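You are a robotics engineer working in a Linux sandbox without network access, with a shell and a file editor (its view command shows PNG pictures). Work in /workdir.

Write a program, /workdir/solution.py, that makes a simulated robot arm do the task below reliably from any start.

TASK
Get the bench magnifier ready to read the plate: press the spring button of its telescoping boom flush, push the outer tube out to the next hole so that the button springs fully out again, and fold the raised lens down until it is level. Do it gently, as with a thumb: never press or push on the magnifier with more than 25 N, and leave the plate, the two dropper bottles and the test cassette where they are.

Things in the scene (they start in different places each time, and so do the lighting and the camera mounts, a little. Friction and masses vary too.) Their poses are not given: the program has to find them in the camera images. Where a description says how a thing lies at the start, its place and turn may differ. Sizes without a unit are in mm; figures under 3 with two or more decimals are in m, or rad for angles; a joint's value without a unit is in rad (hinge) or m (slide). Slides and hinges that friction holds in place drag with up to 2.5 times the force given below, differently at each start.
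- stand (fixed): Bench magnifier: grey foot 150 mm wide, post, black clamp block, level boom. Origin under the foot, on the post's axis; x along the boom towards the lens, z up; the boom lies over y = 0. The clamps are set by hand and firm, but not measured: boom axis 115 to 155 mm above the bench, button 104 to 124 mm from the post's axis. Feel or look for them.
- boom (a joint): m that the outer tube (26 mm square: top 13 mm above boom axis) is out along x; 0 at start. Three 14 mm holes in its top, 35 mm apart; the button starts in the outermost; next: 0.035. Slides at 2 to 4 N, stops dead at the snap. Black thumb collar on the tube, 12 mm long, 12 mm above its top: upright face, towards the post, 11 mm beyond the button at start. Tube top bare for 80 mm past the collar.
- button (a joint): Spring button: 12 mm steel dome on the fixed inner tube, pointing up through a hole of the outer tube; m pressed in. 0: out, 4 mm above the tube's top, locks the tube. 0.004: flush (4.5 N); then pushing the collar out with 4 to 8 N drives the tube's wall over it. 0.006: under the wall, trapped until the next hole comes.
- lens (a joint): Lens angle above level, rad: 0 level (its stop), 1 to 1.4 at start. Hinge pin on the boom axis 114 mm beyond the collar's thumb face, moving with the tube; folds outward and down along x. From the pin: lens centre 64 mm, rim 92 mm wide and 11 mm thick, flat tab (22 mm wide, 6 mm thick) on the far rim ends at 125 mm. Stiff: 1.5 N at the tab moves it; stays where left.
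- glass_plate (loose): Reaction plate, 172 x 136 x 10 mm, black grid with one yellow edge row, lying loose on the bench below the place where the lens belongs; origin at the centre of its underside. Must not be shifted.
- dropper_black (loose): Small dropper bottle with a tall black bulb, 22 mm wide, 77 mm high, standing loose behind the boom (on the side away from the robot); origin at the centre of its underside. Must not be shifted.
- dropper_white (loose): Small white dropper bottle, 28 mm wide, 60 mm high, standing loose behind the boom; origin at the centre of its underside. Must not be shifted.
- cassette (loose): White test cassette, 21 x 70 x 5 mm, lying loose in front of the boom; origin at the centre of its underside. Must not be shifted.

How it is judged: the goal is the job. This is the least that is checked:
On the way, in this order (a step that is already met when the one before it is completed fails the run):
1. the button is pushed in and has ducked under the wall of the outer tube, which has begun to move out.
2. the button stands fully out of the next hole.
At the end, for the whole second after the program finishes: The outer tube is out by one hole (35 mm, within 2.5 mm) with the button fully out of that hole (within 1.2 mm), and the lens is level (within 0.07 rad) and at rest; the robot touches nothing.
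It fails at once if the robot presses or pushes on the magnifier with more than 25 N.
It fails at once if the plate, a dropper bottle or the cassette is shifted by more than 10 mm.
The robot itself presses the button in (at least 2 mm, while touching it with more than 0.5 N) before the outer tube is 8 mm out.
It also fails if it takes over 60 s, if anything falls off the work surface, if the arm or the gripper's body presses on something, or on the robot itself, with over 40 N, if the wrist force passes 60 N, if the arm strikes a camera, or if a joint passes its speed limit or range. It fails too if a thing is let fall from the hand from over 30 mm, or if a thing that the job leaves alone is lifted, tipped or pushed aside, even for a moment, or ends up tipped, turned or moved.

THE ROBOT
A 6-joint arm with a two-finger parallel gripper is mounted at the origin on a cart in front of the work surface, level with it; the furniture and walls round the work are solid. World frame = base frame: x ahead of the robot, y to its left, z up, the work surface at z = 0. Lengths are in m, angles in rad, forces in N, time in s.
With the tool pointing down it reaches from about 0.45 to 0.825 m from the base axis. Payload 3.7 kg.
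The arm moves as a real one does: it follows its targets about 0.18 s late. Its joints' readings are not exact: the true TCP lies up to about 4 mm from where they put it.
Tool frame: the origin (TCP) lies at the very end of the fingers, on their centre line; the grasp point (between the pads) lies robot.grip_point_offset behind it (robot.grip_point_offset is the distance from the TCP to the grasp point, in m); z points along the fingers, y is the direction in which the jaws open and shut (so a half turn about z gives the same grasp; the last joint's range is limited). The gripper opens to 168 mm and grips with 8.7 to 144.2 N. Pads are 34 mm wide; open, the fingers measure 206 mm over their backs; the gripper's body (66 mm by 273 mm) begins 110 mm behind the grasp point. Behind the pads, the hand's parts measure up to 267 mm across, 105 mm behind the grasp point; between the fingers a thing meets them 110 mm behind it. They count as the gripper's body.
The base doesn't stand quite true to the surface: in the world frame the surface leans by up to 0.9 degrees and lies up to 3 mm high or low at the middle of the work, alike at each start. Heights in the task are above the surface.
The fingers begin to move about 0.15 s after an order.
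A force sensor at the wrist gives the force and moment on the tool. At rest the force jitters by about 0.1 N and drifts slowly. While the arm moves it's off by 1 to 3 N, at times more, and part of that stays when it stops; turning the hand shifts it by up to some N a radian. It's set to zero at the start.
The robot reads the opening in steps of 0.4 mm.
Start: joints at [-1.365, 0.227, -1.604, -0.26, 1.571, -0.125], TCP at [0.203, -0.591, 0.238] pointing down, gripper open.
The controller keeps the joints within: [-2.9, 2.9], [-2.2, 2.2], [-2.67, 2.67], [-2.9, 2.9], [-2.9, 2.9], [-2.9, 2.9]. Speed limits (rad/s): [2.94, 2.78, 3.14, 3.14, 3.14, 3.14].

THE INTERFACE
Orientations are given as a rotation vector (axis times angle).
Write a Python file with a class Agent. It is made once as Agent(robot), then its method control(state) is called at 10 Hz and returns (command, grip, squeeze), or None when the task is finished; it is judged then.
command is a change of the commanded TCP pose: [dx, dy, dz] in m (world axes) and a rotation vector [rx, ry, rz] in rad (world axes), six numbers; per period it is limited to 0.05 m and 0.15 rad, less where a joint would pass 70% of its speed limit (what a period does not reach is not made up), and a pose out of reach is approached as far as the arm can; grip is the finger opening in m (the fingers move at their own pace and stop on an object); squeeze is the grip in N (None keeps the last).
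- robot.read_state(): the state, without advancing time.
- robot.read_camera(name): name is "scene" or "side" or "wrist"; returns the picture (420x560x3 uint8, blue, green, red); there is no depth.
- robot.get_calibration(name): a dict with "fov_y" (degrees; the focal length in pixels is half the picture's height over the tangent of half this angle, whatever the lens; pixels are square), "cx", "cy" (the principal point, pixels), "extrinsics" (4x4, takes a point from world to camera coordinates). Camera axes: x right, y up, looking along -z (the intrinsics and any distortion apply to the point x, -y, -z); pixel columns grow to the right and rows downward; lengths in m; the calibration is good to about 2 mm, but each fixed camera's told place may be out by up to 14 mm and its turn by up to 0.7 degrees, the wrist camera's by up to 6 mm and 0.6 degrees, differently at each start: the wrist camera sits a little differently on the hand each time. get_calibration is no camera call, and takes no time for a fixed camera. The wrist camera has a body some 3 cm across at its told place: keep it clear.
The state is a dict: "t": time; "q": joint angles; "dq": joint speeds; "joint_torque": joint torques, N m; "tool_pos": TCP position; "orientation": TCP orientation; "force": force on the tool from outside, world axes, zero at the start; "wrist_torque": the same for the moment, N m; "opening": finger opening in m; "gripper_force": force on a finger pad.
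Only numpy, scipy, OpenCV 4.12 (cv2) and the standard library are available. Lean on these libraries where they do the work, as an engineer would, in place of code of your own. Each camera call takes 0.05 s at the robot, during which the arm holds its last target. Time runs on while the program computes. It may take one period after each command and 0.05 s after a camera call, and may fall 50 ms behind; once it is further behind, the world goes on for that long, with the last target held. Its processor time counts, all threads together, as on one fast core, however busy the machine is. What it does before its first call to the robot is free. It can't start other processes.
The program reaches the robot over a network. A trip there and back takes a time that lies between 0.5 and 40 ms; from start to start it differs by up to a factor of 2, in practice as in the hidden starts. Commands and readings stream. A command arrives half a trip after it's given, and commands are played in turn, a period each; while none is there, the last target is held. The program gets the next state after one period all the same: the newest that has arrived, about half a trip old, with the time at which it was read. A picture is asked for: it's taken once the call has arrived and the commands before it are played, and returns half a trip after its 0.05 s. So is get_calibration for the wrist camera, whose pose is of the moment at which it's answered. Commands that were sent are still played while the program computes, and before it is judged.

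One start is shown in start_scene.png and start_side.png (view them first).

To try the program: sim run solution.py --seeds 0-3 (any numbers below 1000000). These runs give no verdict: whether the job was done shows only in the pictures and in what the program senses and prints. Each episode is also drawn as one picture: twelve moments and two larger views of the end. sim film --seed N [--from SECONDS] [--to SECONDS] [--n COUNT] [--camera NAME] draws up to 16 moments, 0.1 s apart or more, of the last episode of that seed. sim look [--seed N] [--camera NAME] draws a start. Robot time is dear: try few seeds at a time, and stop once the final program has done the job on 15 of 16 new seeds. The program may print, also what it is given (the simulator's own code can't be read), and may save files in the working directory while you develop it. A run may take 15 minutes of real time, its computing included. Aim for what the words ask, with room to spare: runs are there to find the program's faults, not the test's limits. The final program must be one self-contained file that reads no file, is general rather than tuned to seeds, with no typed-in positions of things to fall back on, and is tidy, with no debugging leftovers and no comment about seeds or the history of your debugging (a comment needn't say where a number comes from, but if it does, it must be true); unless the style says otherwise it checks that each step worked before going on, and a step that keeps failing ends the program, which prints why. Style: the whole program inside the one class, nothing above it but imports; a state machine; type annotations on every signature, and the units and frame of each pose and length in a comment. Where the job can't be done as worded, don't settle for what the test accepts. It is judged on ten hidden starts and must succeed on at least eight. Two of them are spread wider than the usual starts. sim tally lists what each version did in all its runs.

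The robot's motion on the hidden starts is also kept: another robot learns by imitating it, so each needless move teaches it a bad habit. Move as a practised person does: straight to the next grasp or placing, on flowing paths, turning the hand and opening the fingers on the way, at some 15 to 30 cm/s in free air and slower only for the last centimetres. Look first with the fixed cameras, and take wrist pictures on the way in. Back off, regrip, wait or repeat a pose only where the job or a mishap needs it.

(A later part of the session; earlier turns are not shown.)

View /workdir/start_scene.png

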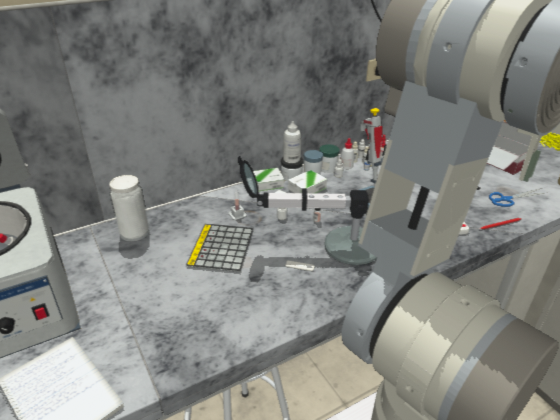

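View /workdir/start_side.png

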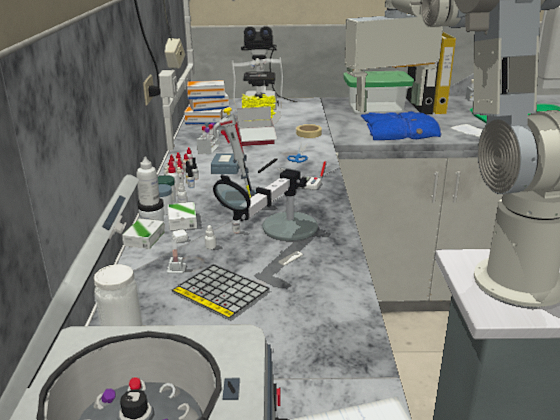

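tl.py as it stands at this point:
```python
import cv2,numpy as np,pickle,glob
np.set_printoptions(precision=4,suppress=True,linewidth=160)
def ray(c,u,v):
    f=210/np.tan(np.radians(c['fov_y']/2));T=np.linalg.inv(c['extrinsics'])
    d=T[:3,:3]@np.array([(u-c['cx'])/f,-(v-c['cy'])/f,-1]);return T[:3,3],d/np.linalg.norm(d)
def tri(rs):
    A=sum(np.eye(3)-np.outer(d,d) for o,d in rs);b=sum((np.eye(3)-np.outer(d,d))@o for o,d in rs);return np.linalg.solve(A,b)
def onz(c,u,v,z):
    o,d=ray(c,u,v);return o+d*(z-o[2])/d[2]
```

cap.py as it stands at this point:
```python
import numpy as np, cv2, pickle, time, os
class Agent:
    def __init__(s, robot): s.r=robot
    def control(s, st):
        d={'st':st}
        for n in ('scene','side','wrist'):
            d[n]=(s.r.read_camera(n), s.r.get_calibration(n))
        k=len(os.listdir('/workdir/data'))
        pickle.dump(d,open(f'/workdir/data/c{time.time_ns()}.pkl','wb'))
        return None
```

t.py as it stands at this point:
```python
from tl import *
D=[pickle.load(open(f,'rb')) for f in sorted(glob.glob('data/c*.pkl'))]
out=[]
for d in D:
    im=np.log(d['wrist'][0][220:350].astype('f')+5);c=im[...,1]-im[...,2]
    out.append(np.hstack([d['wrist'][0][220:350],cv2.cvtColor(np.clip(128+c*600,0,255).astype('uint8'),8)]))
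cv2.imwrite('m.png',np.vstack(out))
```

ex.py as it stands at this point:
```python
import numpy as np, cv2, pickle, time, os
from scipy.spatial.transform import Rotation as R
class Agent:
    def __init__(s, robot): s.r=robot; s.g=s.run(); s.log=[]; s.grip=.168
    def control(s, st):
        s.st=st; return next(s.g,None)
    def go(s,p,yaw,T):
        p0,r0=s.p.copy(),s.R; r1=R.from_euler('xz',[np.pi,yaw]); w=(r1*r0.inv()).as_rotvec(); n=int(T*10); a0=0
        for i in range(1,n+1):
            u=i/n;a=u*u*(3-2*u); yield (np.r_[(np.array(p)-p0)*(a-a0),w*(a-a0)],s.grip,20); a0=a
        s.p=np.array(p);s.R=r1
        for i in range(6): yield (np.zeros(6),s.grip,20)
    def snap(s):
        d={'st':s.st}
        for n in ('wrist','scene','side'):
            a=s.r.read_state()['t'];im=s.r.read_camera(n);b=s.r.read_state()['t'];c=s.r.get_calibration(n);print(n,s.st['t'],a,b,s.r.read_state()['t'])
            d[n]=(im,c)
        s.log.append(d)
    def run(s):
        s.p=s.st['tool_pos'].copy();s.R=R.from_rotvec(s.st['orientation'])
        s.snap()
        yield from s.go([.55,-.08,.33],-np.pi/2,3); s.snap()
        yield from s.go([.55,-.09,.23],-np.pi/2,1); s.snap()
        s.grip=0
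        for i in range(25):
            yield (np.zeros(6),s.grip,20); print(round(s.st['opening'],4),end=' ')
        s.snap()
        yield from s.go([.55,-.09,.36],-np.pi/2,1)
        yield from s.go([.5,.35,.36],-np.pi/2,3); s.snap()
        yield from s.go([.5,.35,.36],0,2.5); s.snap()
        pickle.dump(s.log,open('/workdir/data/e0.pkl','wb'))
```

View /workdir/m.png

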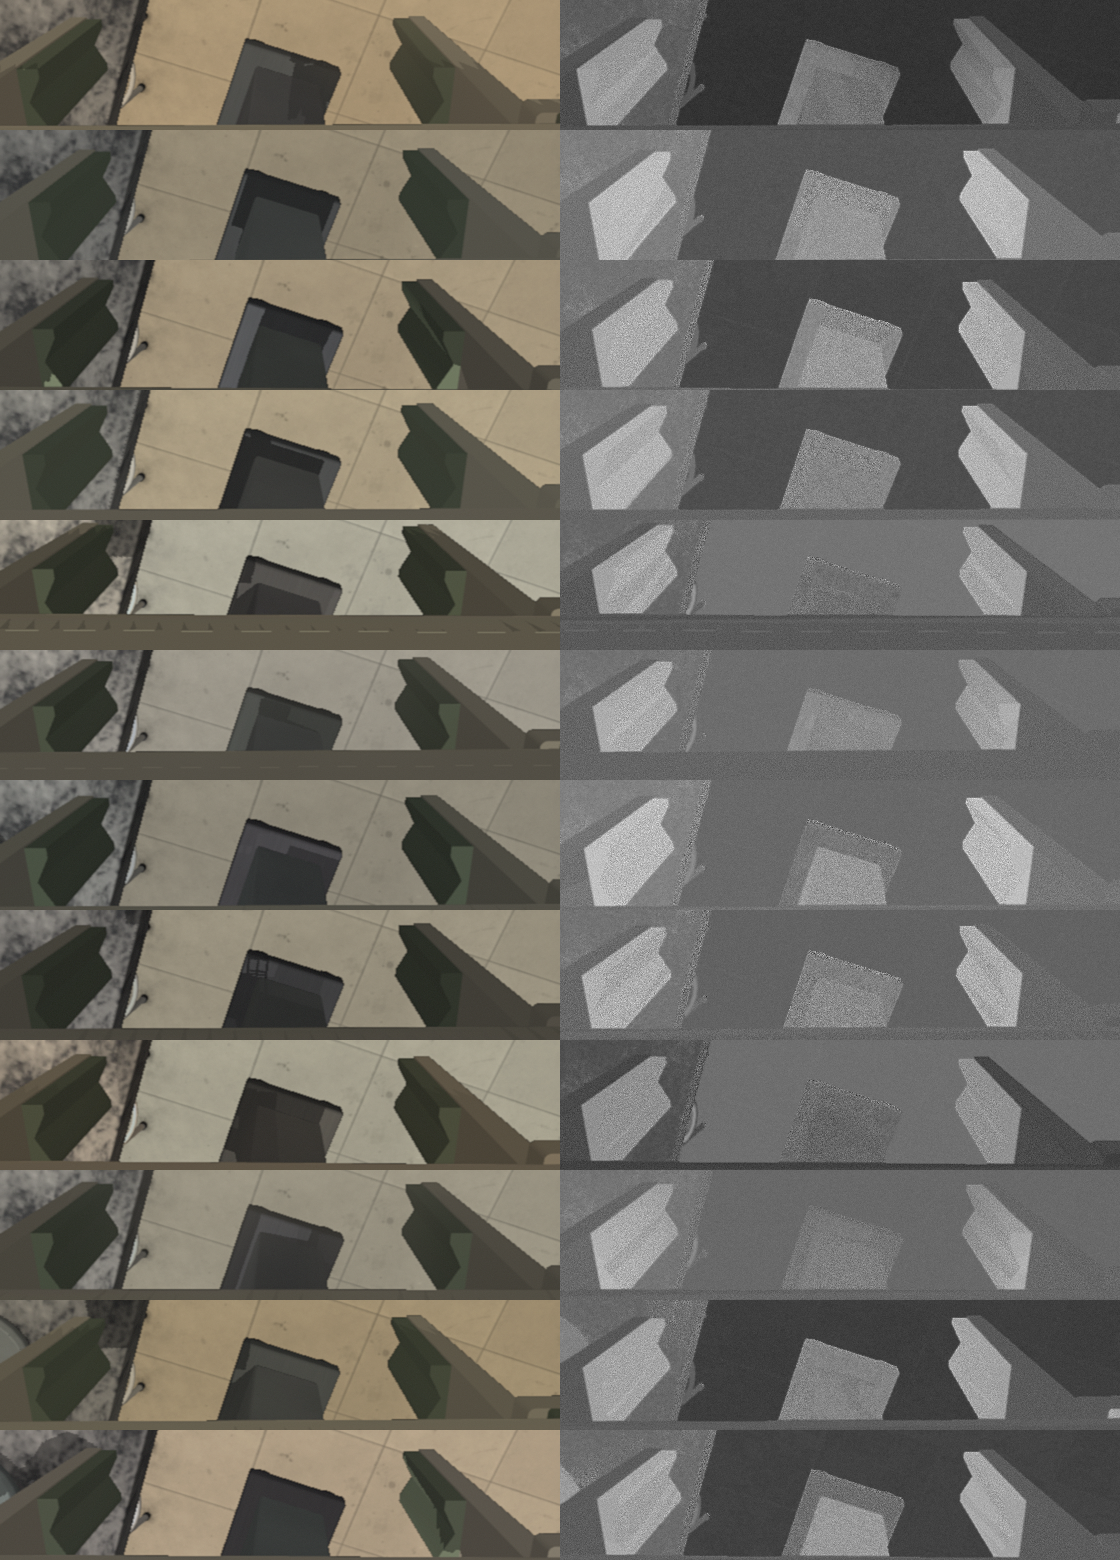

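```bash
cd /workdir; cat > vis.txt <<'E'
    # ------------------------------------------------------------------ models
    # Boom frame: origin on the outer tube's top at the button's centre, x along the boom, z up.
    # A boom pose is [x, y, z (m, world), yaw (rad, world)].

    @staticmethod
    def _to_world(pose: np.ndarray, points: np.ndarray) -> np.ndarray:
        """Takes points (m) from the boom frame to the world frame."""
        c, s = np.cos(pose[3]), np.sin(pose[3])
        return np.asarray(points) @ np.array([[c, s, 0], [-s, c, 0], [0, 0, 1]]) + pose[:3]

    @staticmethod
    def _edges(segments: list) -> np.ndarray:
        """Samples edges (start, end, direction of the brighter side), given in mm.

        Returns an array (3, n, 3), m, in the same frame: points on the edges, points 1 mm
        further along them, and points 1 mm to their brighter side.
        """
        rows = []
        for start, end, bright in np.array(segments, float):
            length = np.linalg.norm(end - start)
            for point in np.linspace(start, end, max(2, int(length / 2))):
                rows.append([point, point + (end - start) / length, point + bright])
        return np.array(rows).transpose(1, 0, 2) / 1000

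    def _boom_edges(self) -> np.ndarray:
        """Edges of the outer tube and the collar as seen from above, boom frame."""
        segments = [((11, -11, 0), (11, 11, 0), (-1, 0, 0)),      # foot of the thumb face
                    ((23, -11, 12), (23, 11, 12), (1, 0, 0)),     # far edge of the collar's top
                    ((-82, -12, 0), (-82, 12, 0), (1, 0, 0))]     # post end of the tube
        for s in (-1, 1):
            segments += [((-80, 13 * s, 0), (-4, 13 * s, 0), (0, -s, 0)),
                         ((13, 18 * s, 12), (21, 18 * s, 12), (0, s, 0))]
        return self._edges(segments)

    def _pad_edges(self, opening: float) -> np.ndarray:
        """Outline of the green, V-grooved pads at an opening (m), tool frame."""
        segments = []
        for s in (-1, 1):
            face, groove, back = s * (500 * opening + np.array([0, 6, 9]))
            segments += [((16, face + s, 0), (16, back - s, 0), (-1, 0, 0)),
                         ((13, face + 0.4 * s, 0), (1, groove - 0.4 * s, 0), (0, s, 0)),
                         ((-13, face + 0.4 * s, 0), (-1, groove - 0.4 * s, 0), (0, s, 0)),
                         ((-16, face, -2), (-16, face, -30), (0, s, 0)),
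                         ((16, back, -2), (16, back, -62), (0, -s, 0)),
                         ((14, back, -65), (4, back, -65), (0, -s, 0))]
        return self._edges(segments)

    def _blob_model(self, lens: float) -> tuple[np.ndarray, np.ndarray]:
        """Points (m, boom frame) on black parts (weight < 0) and on the white tube (> 0)."""
        turn = np.linspace(0, 2 * np.pi, 32, endpoint=False)
        radial = np.r_[0.064 + 0.043 * np.cos(turn), 0.005, 0.013, 0.114, 0.120]
        across = np.r_[0.043 * np.sin(turn), np.zeros(4)]
        rim = self.PIN + np.c_[radial * np.cos(lens), across, radial * np.sin(lens)]
        collar = [(0.017, y, 0.009) for y in np.linspace(-0.014, 0.014, 5)]
        collar += [(0.017, y, z) for y in (-0.016, 0.016) for z in (-0.002, -0.010)]
        hinge = list(product((0.110, 0.118), (-0.008, 0.008), (-0.004, -0.016)))
        block = list(product((-0.120, -0.108), (-0.012, 0, 0.012), (0.004, -0.010)))
        tube = list(product(np.r_[-0.075:0.0:0.01, 0.045:0.1:0.01], (-0.006, 0.006), (0,)))
        black = np.vstack([rim, collar, hinge, block])
        weights = np.r_[np.full(len(black), -1 / len(black)), np.full(len(tube), 0.6 / len(tube))]
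        return np.vstack([black, tube]), weights

    # ------------------------------------------------------------------ image geometry
    # A camera is a calibration dict; its "extrinsics" take points into the camera's frame.

    @staticmethod
    def _focal(camera: dict) -> float:
        """Focal length in pixels."""
        return 210 / np.tan(np.radians(camera["fov_y"]) / 2)

    def _project(self, camera: dict, points: np.ndarray) -> np.ndarray:
        """Pixels (column, row) of points (m) in the frame that the extrinsics start from."""
        local = points @ camera["extrinsics"][:3, :3].T + camera["extrinsics"][:3, 3]
        scaled = self._focal(camera) * local[..., :2] / local[..., 2:] * [-1, 1]
        return scaled + [camera["cx"], camera["cy"]]

    def _on_plane(self, camera: dict, pixels: np.ndarray, height: float) -> np.ndarray:
        """Points (m, world) at which the pixels' rays meet the plane z = height (m)."""
        pose = np.linalg.inv(camera["extrinsics"])
        flat = (np.atleast_2d(pixels) - [camera["cx"], camera["cy"]]) * [1, -1] / self._focal(camera)
        rays = np.c_[flat, -np.ones(len(flat))] @ pose[:3, :3].T
        return pose[:3, 3] + rays * (height - pose[2, 3]) / rays[:, 2:]

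    @staticmethod
    def _match(image: np.ndarray, pixels: np.ndarray, weights: np.ndarray,
               reach: int) -> tuple[float, np.ndarray]:
        """Best weighted sum of the image at the pixels, and the shift (pixels) that gives it."""
        pixels = np.rint(pixels).astype(int)
        low = pixels.min(axis=0)
        size = pixels.max(axis=0) - low + 1
        template = np.zeros(size[::-1], np.float32)
        np.add.at(template, tuple((pixels - low).T[::-1]), weights)
        patch = cv2.getRectSubPix(image, tuple(size + 2 * reach), tuple(low + (size - 1) / 2))
        _, score, _, place = cv2.minMaxLoc(cv2.matchTemplate(patch, template, cv2.TM_CCORR))
        return score, np.array(place) - reach

    @staticmethod
    def _normals(edges: np.ndarray) -> np.ndarray:
        """Unit normals, towards the brighter side, of edges given in pixels."""
        normals = (edges[1] - edges[0])[:, ::-1] * [1, -1]
        normals *= np.sign(np.sum(normals * (edges[2] - edges[0]), axis=1, keepdims=True))
        return normals / np.linalg.norm(normals, axis=1, keepdims=True)

    def _match_edges(self, image: np.ndarray, edges: np.ndarray, reach: int) -> tuple[float, np.ndarray]:
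        """Best mean contrast across edges given in pixels, and the shift (pixels) that gives it."""
        offset = 2 * self._normals(edges)
        weights = np.repeat([1, -1], len(offset)) / len(offset)
        return self._match(image, np.vstack([edges[0] + offset, edges[0] - offset]), weights, reach)

    def _fit_edges(self, image: np.ndarray, model: Callable[[np.ndarray], np.ndarray], guess: np.ndarray,
                   spread: np.ndarray, shift: np.ndarray) -> tuple[np.ndarray, float]:
        """Fits the parameters of model (parameters -> edges in pixels) to the image's edges.

        spread says how far each parameter may be from guess; the first search is shifted by
        shift (pixels). Returns the parameters and the share of edge points within a pixel.
        """
        scaled = np.zeros(len(guess))
        for reach in (5, 3, 2):
            edges = model(guess + scaled * spread)
            normals = self._normals(edges)
            steps = np.arange(-reach, reach + 0.1, 0.125)
            grid = (edges[0] + shift)[:, None] + steps[:, None] * normals[:, None]
            profiles = cv2.remap(image, grid.astype(np.float32), None, cv2.INTER_CUBIC)
            slopes = gaussian_filter1d(profiles, 5, axis=1, order=1, mode="nearest")
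            found = grid[np.arange(len(grid)), slopes.argmax(axis=1)]

            def misses(values: np.ndarray) -> np.ndarray:
                gaps = np.sum((model(guess + values * spread)[0] - found) * normals, axis=1)
                return np.r_[gaps, 0.5 * values]

            fit = least_squares(misses, scaled, loss="soft_l1", f_scale=0.3, max_nfev=12)
            scaled, shift = fit.x, np.zeros(2)
        return guess + scaled * spread, float(np.mean(np.abs(fit.fun[:len(found)]) < 1))

    # ------------------------------------------------------------------ perception

    def _find_plate(self, picture: np.ndarray, camera: dict) -> np.ndarray | None:
        """Plate's centre and the heading from it to its yellow row: [x, y (m), yaw (rad)], world."""
        hsv = cv2.cvtColor(picture, cv2.COLOR_BGR2HSV)
        yellow = cv2.inRange(hsv, (18, 140, 60), (38, 255, 255))
        yellow = cv2.morphologyEx(yellow, cv2.MORPH_CLOSE, np.ones((5, 5), np.uint8))
        rows = []
        for contour in cv2.findContours(yellow, cv2.RETR_EXTERNAL, cv2.CHAIN_APPROX_NONE)[0]:
            outline = self._on_plane(camera, contour[:, 0], 0.010)[:, :2].astype(np.float32)
            centre, size, degrees = cv2.minAreaRect(outline)
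            if 0.11 < max(size) < 0.20 and 0.008 < min(size) < 0.04 and np.hypot(*centre) < 1.0:
                rows.append((abs(max(size) - 0.165), centre, np.radians(degrees + 90 * (size[0] > size[1]))))
        if not rows:
            return None
        _, centre, yaw = min(rows)

        def grid_contrast(heading: float) -> float:
            cells = np.array(list(product(np.r_[-0.11:-0.02:0.002], np.r_[-0.07:0.07:0.003], [0])))
            pixels = self._project(camera, self._to_world(np.r_[centre, 0.010, heading], cells))
            values = cv2.remap(hsv[..., 2], pixels[None].astype(np.float32), None, cv2.INTER_LINEAR)
            return float(np.abs(np.diff(np.log(values[0] + 10.0))).mean())

        yaw = max((yaw, yaw + np.pi), key=grid_contrast)
        return np.r_[centre - 0.057 * np.array([np.cos(yaw), np.sin(yaw)]), yaw]

    def _find_magnifier(self, views: list, plate: np.ndarray) -> tuple[np.ndarray, float, float]:
        """Boom pose, lens angle (rad) and match score from the fixed cameras' (picture, camera)."""
        images = []
        for picture, _ in views:
            grey = cv2.cvtColor(picture, cv2.COLOR_BGR2GRAY).astype(np.float32)
            images.append(cv2.GaussianBlur(np.clip(grey / np.median(grey), 0.35, 1.4), (0, 0), 0.8))
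        pin = np.r_[plate[:2] - 0.099 * np.array([np.cos(plate[2]), np.sin(plate[2])]), 0.135]  # m, world
        yaw, lens = plate[2], 1.2
        for turns, tilts, reach in ((np.r_[-0.5:0.51:0.1], (-0.12, 0.12), 45),
                                    (np.r_[-0.08:0.09:0.04], np.r_[-0.18:0.19:0.06], 12)):
            trials = []
            for tilt in lens + np.array(tilts):
                points, weights = self._blob_model(tilt)
                for turn in yaw + turns:
                    world = self._to_world(np.r_[pin, turn], points - self.PIN)
                    matches = [self._match(image, self._project(camera, world), weights, reach)
                               for image, (_, camera) in zip(images, views)]
                    trials.append((np.mean([m[0] for m in matches]), turn, tilt, [m[1] for m in matches]))
            score, yaw, lens, shifts = max(trials, key=lambda trial: trial[0])
            seen = [self._project(camera, pin) + shift for (_, camera), shift in zip(views, shifts)]
            pin = least_squares(lambda p: np.ravel([self._project(camera, p) for _, camera in views])
                                - np.ravel(seen), pin).x
        return np.r_[self._to_world(np.r_[pin, yaw], -self.PIN), yaw], lens, score

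    def _calibrate_wrist(self, picture: np.ndarray, told: dict, opening: float) -> tuple[dict, float]:
        """Corrects the wrist camera (extrinsics from the tool frame) by where it sees the pads."""
        colour = np.log(picture.astype(np.float32) + 5)
        green = cv2.GaussianBlur(colour[..., 1] - colour[..., 2], (0, 0), 0.7)
        edges = self._pad_edges(opening)

        def moved(error: np.ndarray) -> dict:  # error: shift (m) and rotation vector, camera frame
            return {**told, "extrinsics": self._matrix(error[:3], error[3:]) @ told["extrinsics"]}

        _, shift = self._match_edges(green, self._project(told, edges), 22)
        error, share = self._fit_edges(green, lambda e: self._project(moved(e), edges), np.zeros(6),
                                       np.repeat([0.005, 0.001], 3), shift)
        return moved(error), share

    def _fit_boom(self, picture: np.ndarray, camera: dict, pose: np.ndarray,
                  search: bool) -> tuple[np.ndarray, float]:
        """Boom pose from a wrist picture, and the share of its edges that fit."""
        image = np.log(cv2.cvtColor(picture, cv2.COLOR_BGR2GRAY).astype(np.float32) + 20)
        edges = self._boom_edges()

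        def model(boom: np.ndarray) -> np.ndarray:
            return self._project(camera, self._to_world(boom, edges))

        turns, lifts = (np.r_[-0.1:0.11:0.04], (-0.018, 0, 0.018)) if search else ((0,), (0,))
        trials = [pose + [0, 0, lift, turn] for turn in turns for lift in lifts]
        matches = [self._match_edges(image, model(trial), 45 if search else 8) for trial in trials]
        best = int(np.argmax([score for score, _ in matches]))
        pose = trials[best]
        pose[:3] = self._on_plane(camera, self._project(camera, pose[:3]) + matches[best][1], pose[2])[0]
        return self._fit_edges(image, model, pose, np.array([0.02, 0.02, 0.02, 0.1]), np.zeros(2))

    @staticmethod
    def _matrix(position: np.ndarray, rotvec: np.ndarray) -> np.ndarray:
        """4x4 pose from a position (m) and a rotation vector (rad)."""
        pose = np.eye(4)
        pose[:3, :3], pose[:3, 3] = Rotation.from_rotvec(rotvec).as_matrix(), position
        return pose
E
cat > hd.txt <<'E'
from collections.abc import Callable, Generator
from itertools import product
from typing import Any

import cv2
import numpy as np
from scipy.ndimage import gaussian_filter1d
from scipy.optimize import least_squares
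from scipy.spatial.transform import Rotation


E
(cat hd.txt; echo "class Agent:"; echo "    PIN=np.array([.125,0,-.013])"; cat vis.txt) > visonly.py
cat > t.py <<'E'
from tl import *
import time,visonly
cv2.setNumThreads(1)
A=visonly.Agent()
D=[pickle.load(open(f,'rb')) for f in sorted(glob.glob('data/c*.pkl'))]
out=[]
def draw(im,px,w,box,k):
    x,y,W,H=box;m=cv2.resize(im[y:y+H,x:x+W],None,fx=k,fy=k,interpolation=cv2.INTER_CUBIC)
    for p,q in zip(px,w): cv2.circle(m,tuple(np.rint((p-[x,y]+.5)*k-.5).astype(int)),1,(0,0,255) if q<0 else (255,0,0),-1)
    return m
for d in D:
    t=time.time();pl=A._find_plate(*d['scene']);V=[d['scene'],d['side']];pose,lens,sc=A._find_magnifier(V,pl);t1=time.time()
    st=d['st'];c=dict(d['wrist'][1]);c['extrinsics']=c['extrinsics']@A._matrix(st['tool_pos'],st['orientation'])
    c2,sh=A._calibrate_wrist(d['wrist'][0],c,st['opening'])
    from scipy.spatial.transform import Rotation as R
    print(pl,pose,round(lens,2),round(sc,2),'|',(np.linalg.inv(c2['extrinsics'])-np.linalg.inv(c['extrinsics']))[:3,3]*1e3,np.degrees(R.from_matrix((c2['extrinsics']@np.linalg.inv(c['extrinsics']))[:3,:3]).as_rotvec()).round(2),round(sh,2),round(t1-t,2),round(time.time()-t1,2))
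    P,w=A._blob_model(lens);P=A._to_world(pose,P)
    out.append(np.hstack([draw(im,A._project(c,P),w,(170,130,220,130),2) for im,c in V]))
cv2.imwrite('m.png',np.vstack([np.hstack(out[i:i+2]) for i in range(0,12,2)]))
L=pickle.load(open('data/e0.pkl','rb'));pose=A._find_magnifier([L[0]['scene'],L[0]['side']],A._find_plate(*L[0]['scene']))[0]
for i in (1,2):
    t=time.time();print(A._fit_boom(*L[i]['wrist'],pose,True),time.time()-t)
E
OMP_NUM_THREADS=1 python3 t.py
```

View /workdir/m.png

```text
[0.5572 0.1356 1.5116] [ 0.5392 -0.0797  0.1657  1.5116] 1.2 0.35 | [ 3.435   3.1496 -0.0432] [-0.02  0.02  0.12] 0.9 0.05 0.02
[0.5024 0.1354 1.8447] [ 0.5746 -0.097   0.1139  1.7847] 1.26 0.37 | [ 4.3038 -3.1358  0.9229] [-0.03  0.25  0.25] 0.86 0.05 0.01
[0.6537 0.0347 1.2404] [ 0.6557 -0.2035  0.1226  1.3804] 1.32 0.37 | [ 5.4208 -2.0994 -1.3562] [ 0.   -0.04 -0.33] 0.82 0.05 0.02
[0.4961 0.0085 1.5933] [ 0.5136 -0.1884  0.1411  1.6933] 1.08 0.36 | [ 0.8272 -0.8735  1.6623] [-0.02  0.03  0.04] 0.77 0.05 0.01
[0.53   0.0467 1.3226] [ 0.5018 -0.1617  0.1539  1.4826] 1.32 0.3 | [-3.2334 -2.4411 -3.2296] [-0.   -0.02 -0.26] 0.84 0.05 0.01
[0.6026 0.057  1.4735] [ 0.6099 -0.1614  0.15    1.5735] 1.26 0.25 | [ 0.0659 -2.3392 -4.4042] [0.   0.27 0.14] 0.89 0.05 0.01
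[0.506  0.0339 1.584 ] [ 0.5104 -0.1951  0.166   1.644 ] 1.08 0.36 | [ 1.2028 -2.621   3.6705] [-0.06  0.03  0.17] 0.85 0.05 0.01
[0.5293 0.1029 1.7314] [ 0.5761 -0.1273  0.1256  1.6314] 1.26 0.26 | [1.1228 0.2051 0.4844] [-0.18 -0.    0.1 ] 0.72 0.05 0.01
[0.5251 0.1195 1.6253] [ 0.5231 -0.1055  0.1857  1.6853] 1.14 0.34 | [2.5334 0.7639 0.584 ] [-0.02 -0.04 -0.36] 0.76 0.05 0.01
[0.4968 0.026  1.9886] [ 0.5859 -0.1904  0.1211  1.8286] 1.38 0.29 | [ 1.0139 -3.4906  0.875 ] [ 0.13 -0.02 -0.02] 0.86 0.05 0.01
[ 0.6309 -0.0498  1.3553] [ 0.547  -0.2488  0.1285  1.2153] 1.14 0.18 | [ 4.5221  3.0503 -3.9241] [-0.    0.03  0.12] 0.86 0.05 0.02
[ 0.5733 -0.0218  1.202 ] [ 0.5729 -0.2561  0.1576  1.342 ] 1.2 0.33 | [ 5.7839 -2.3819 -2.8228] [-0.02 -0.25 -0.17] 0.95 0.05 0.02
(array([ 0.546 , -0.0885,  0.1778,  1.547 ]), 0.8898305084745762) 0.01430058479309082
(array([ 0.5465, -0.0828,  0.1601,  1.5468]), 0.9067796610169492) 0.019306659698486328
```

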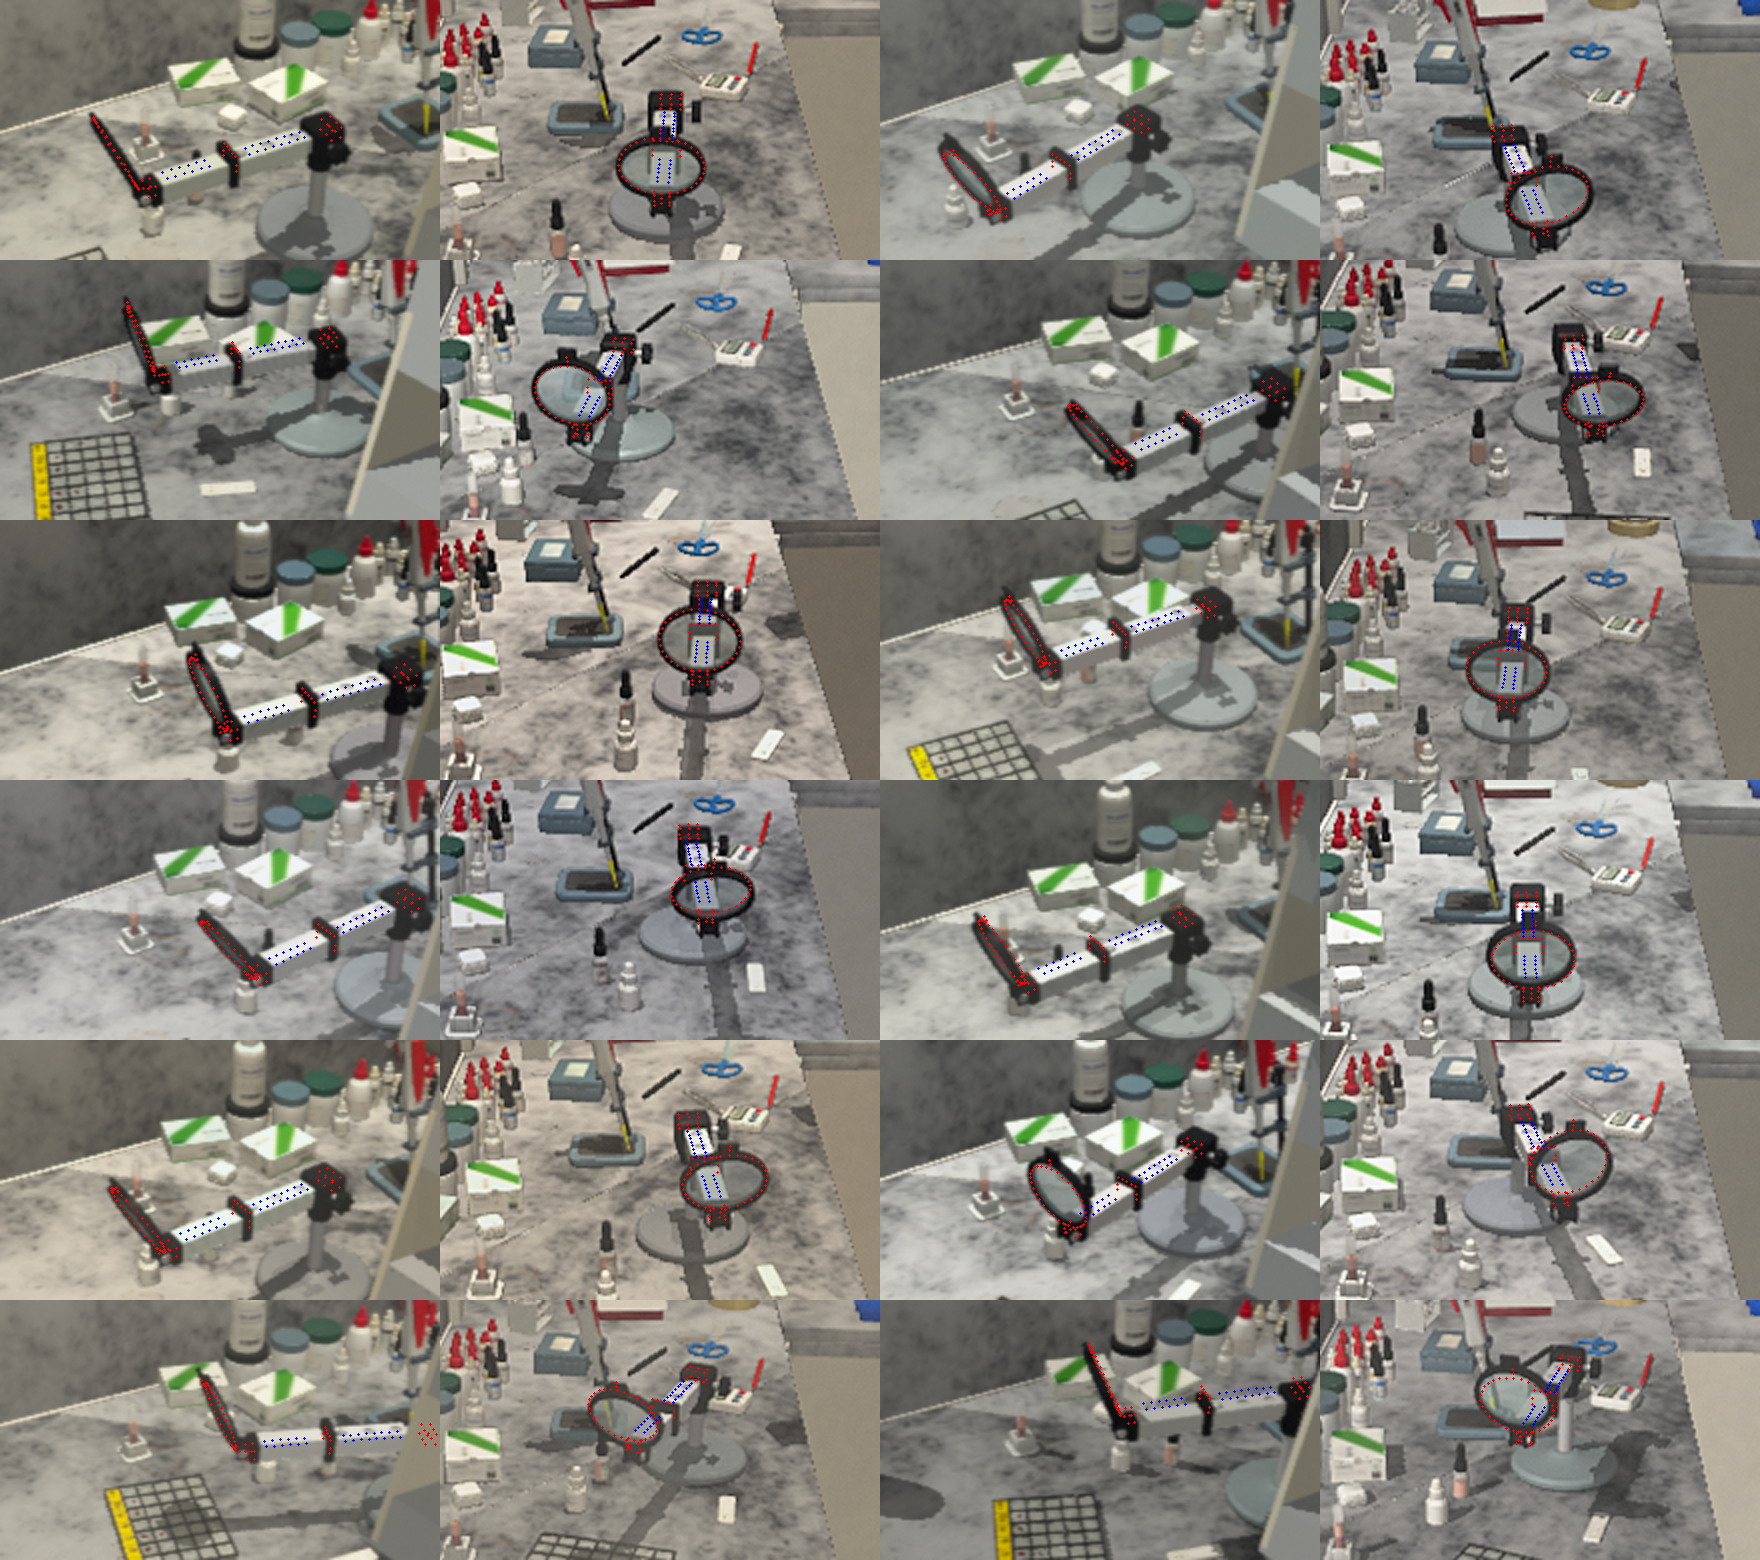

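```bash
cd /workdir; cat > ex.py <<'E'
import sys; sys.path.insert(0,'/workdir')
import numpy as np, cv2, pickle, time, os
from scipy.spatial.transform import Rotation as R
from scipy.interpolate import CubicHermiteSpline
exec(open('/workdir/visonly.py').read().replace('class Agent','class V'))
class Agent(V):
    def __init__(s, robot): s.r=robot; s.g=s.run(); s.log=[]; s.grip=.168; s.tr=[]
    def control(s, st):
        s.st=st; s.tr.append(st); return next(s.g,None)
    def step(s,p):
        r=R.from_euler('xz',[np.pi,p[3]-np.pi]);c=np.r_[p[:3]-s.p[:3],(r*s.R.inv()).as_rotvec()];s.p=p;s.R=r;return c,s.grip,20
    def go(s,p,v,T):
        n=round(T*10);f=CubicHermiteSpline([0,n/10],[s.p,p],[s.v,v]);s.v=np.array(v)
        for i in range(1,n+1): yield s.step(f(i/10))
    def snap(s):
        a=s.r.read_state();im=s.r.read_camera('wrist');b=s.r.read_state();s.log.append((im,a,b))
    def run(s):
        st=s.st;s.R=R.from_rotvec(st['orientation']);x=s.R.apply([-1,0,0]);s.p=np.r_[st['tool_pos'],np.arctan2(x[1],x[0])];s.v=np.zeros(4)
        Vs=[(s.r.read_camera(n),s.r.get_calibration(n)) for n in ('scene','side')];s.snap()
        c=s.r.get_calibration('wrist');c['extrinsics']=c['extrinsics']@s._matrix(st['tool_pos'],st['orientation'])
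        b,lens,sc=s._find_magnifier(Vs,s._find_plate(*Vs[0]));b[2]=np.clip(b[2],.135,.16);print(b,lens,sc)
        W=lambda *p:np.r_[s._to_world(b,p),b[3]]
        s.grip=.07
        yield from s.go(W(-.02,-.02,.14),W(.08,.04,-.08)-W(0,0,0),3.0);s.snap()
        yield from s.go(W(-.011,-.011,.06),W(0,0,-.1)-W(0,0,0),.7);s.snap()
        yield from s.go(W(-.011,-.011,.045),np.zeros(4),.3)
        for i in range(8): yield s.step(s.p)
        s.snap()
        pickle.dump(dict(V=Vs,c=c,b=b,log=s.log,tr=s.tr),open(f'/workdir/data/a{time.time_ns()}.pkl','wb'))
E
sim run ex.py --seeds 20-27 | grep -v drawn; cat > t.py <<'E'
from tl import *
D=[pickle.load(open(f,'rb')) for f in sorted(glob.glob('data/a*.pkl'))]
cv2.imwrite('m.png',np.vstack([np.hstack([cv2.resize(d['log'][k][0][20:360,190:370],None,fx=1.35,fy=1.35,interpolation=cv2.INTER_CUBIC) for d in D]) for k in (1,2,3)]))
E
python3 t.py
```

View /workdir/m.png

```text
seed 20: ran (6.58 s, 0.07 s of it while the program computed)
  peaks (forces smoothed over 0.04 s; joint_speed as a share of its limit): {'wrist_N': 1.45, 'joint_speed': 0.23}
  printed:
    [ 0.544473   -0.1884601   0.14336296  1.32293804] 1.2000000000000002 0.3882550299167633
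seed 21: ran (6.59 s, 0.07 s of it while the program computed)
  peaks (forces smoothed over 0.04 s; joint_speed as a share of its limit): {'wrist_N': 1.53, 'joint_speed': 0.25}
  printed:
    [ 0.57092769 -0.08464093  0.15103217  1.41742077] 1.1400000000000001 0.3705308437347412
seed 22: ran (6.67 s, 0.07 s of it while the program computed)
  peaks (forces smoothed over 0.04 s; joint_speed as a share of its limit): {'wrist_N': 1.5, 'joint_speed': 0.18}
  printed:
    [ 0.48559717 -0.12593103  0.1365046   1.68388218] 1.02 0.2771826758980751
seed 23: ran (6.64 s, 0.07 s of it while the program computed)
  peaks (forces smoothed over 0.04 s; joint_speed as a share of its limit): {'wrist_N': 1.51, 'joint_speed': 0.26}
  printed:
    [ 0.57284432 -0.0914482   0.135       1.28257535] 1.1999999999999997 0.3449914753437042
seed 24: ran (6.62 s, 0.08 s of it while the program computed)
  peaks (forces smoothed over 0.04 s; joint_speed as a share of its limit): {'wrist_N': 1.43, 'joint_speed': 0.27}
  printed:
    [ 0.55385401 -0.09860879  0.15871978  1.22031775] 1.3199999999999998 0.4061591327190399
seed 25: ran (6.63 s, 0.06 s of it while the program computed)
  peaks (forces smoothed over 0.04 s; joint_speed as a share of its limit): {'wrist_N': 1.46, 'joint_speed': 0.25}
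  printed:
    [ 0.51466055 -0.22308237  0.135       1.08139331] 1.2599999999999998 0.29174721240997314
seed 26: ran (6.57 s, 0.06 s of it while the program computed)
  peaks (forces smoothed over 0.04 s; joint_speed as a share of its limit): {'wrist_N': 1.27, 'joint_speed': 0.18}
  printed:
    [ 0.48049809 -0.26998083  0.135       1.46013216] 1.3199999999999998 0.19872340559959412
seed 27: ran (6.61 s, 0.07 s of it while the program computed)
  peaks (forces smoothed over 0.04 s; joint_speed as a share of its limit): {'wrist_N': 1.49, 'joint_speed': 0.29}
  printed:
    [ 0.49473297 -0.06085172  0.16        1.13623871] 1.02 0.3237740993499756
8 run
```

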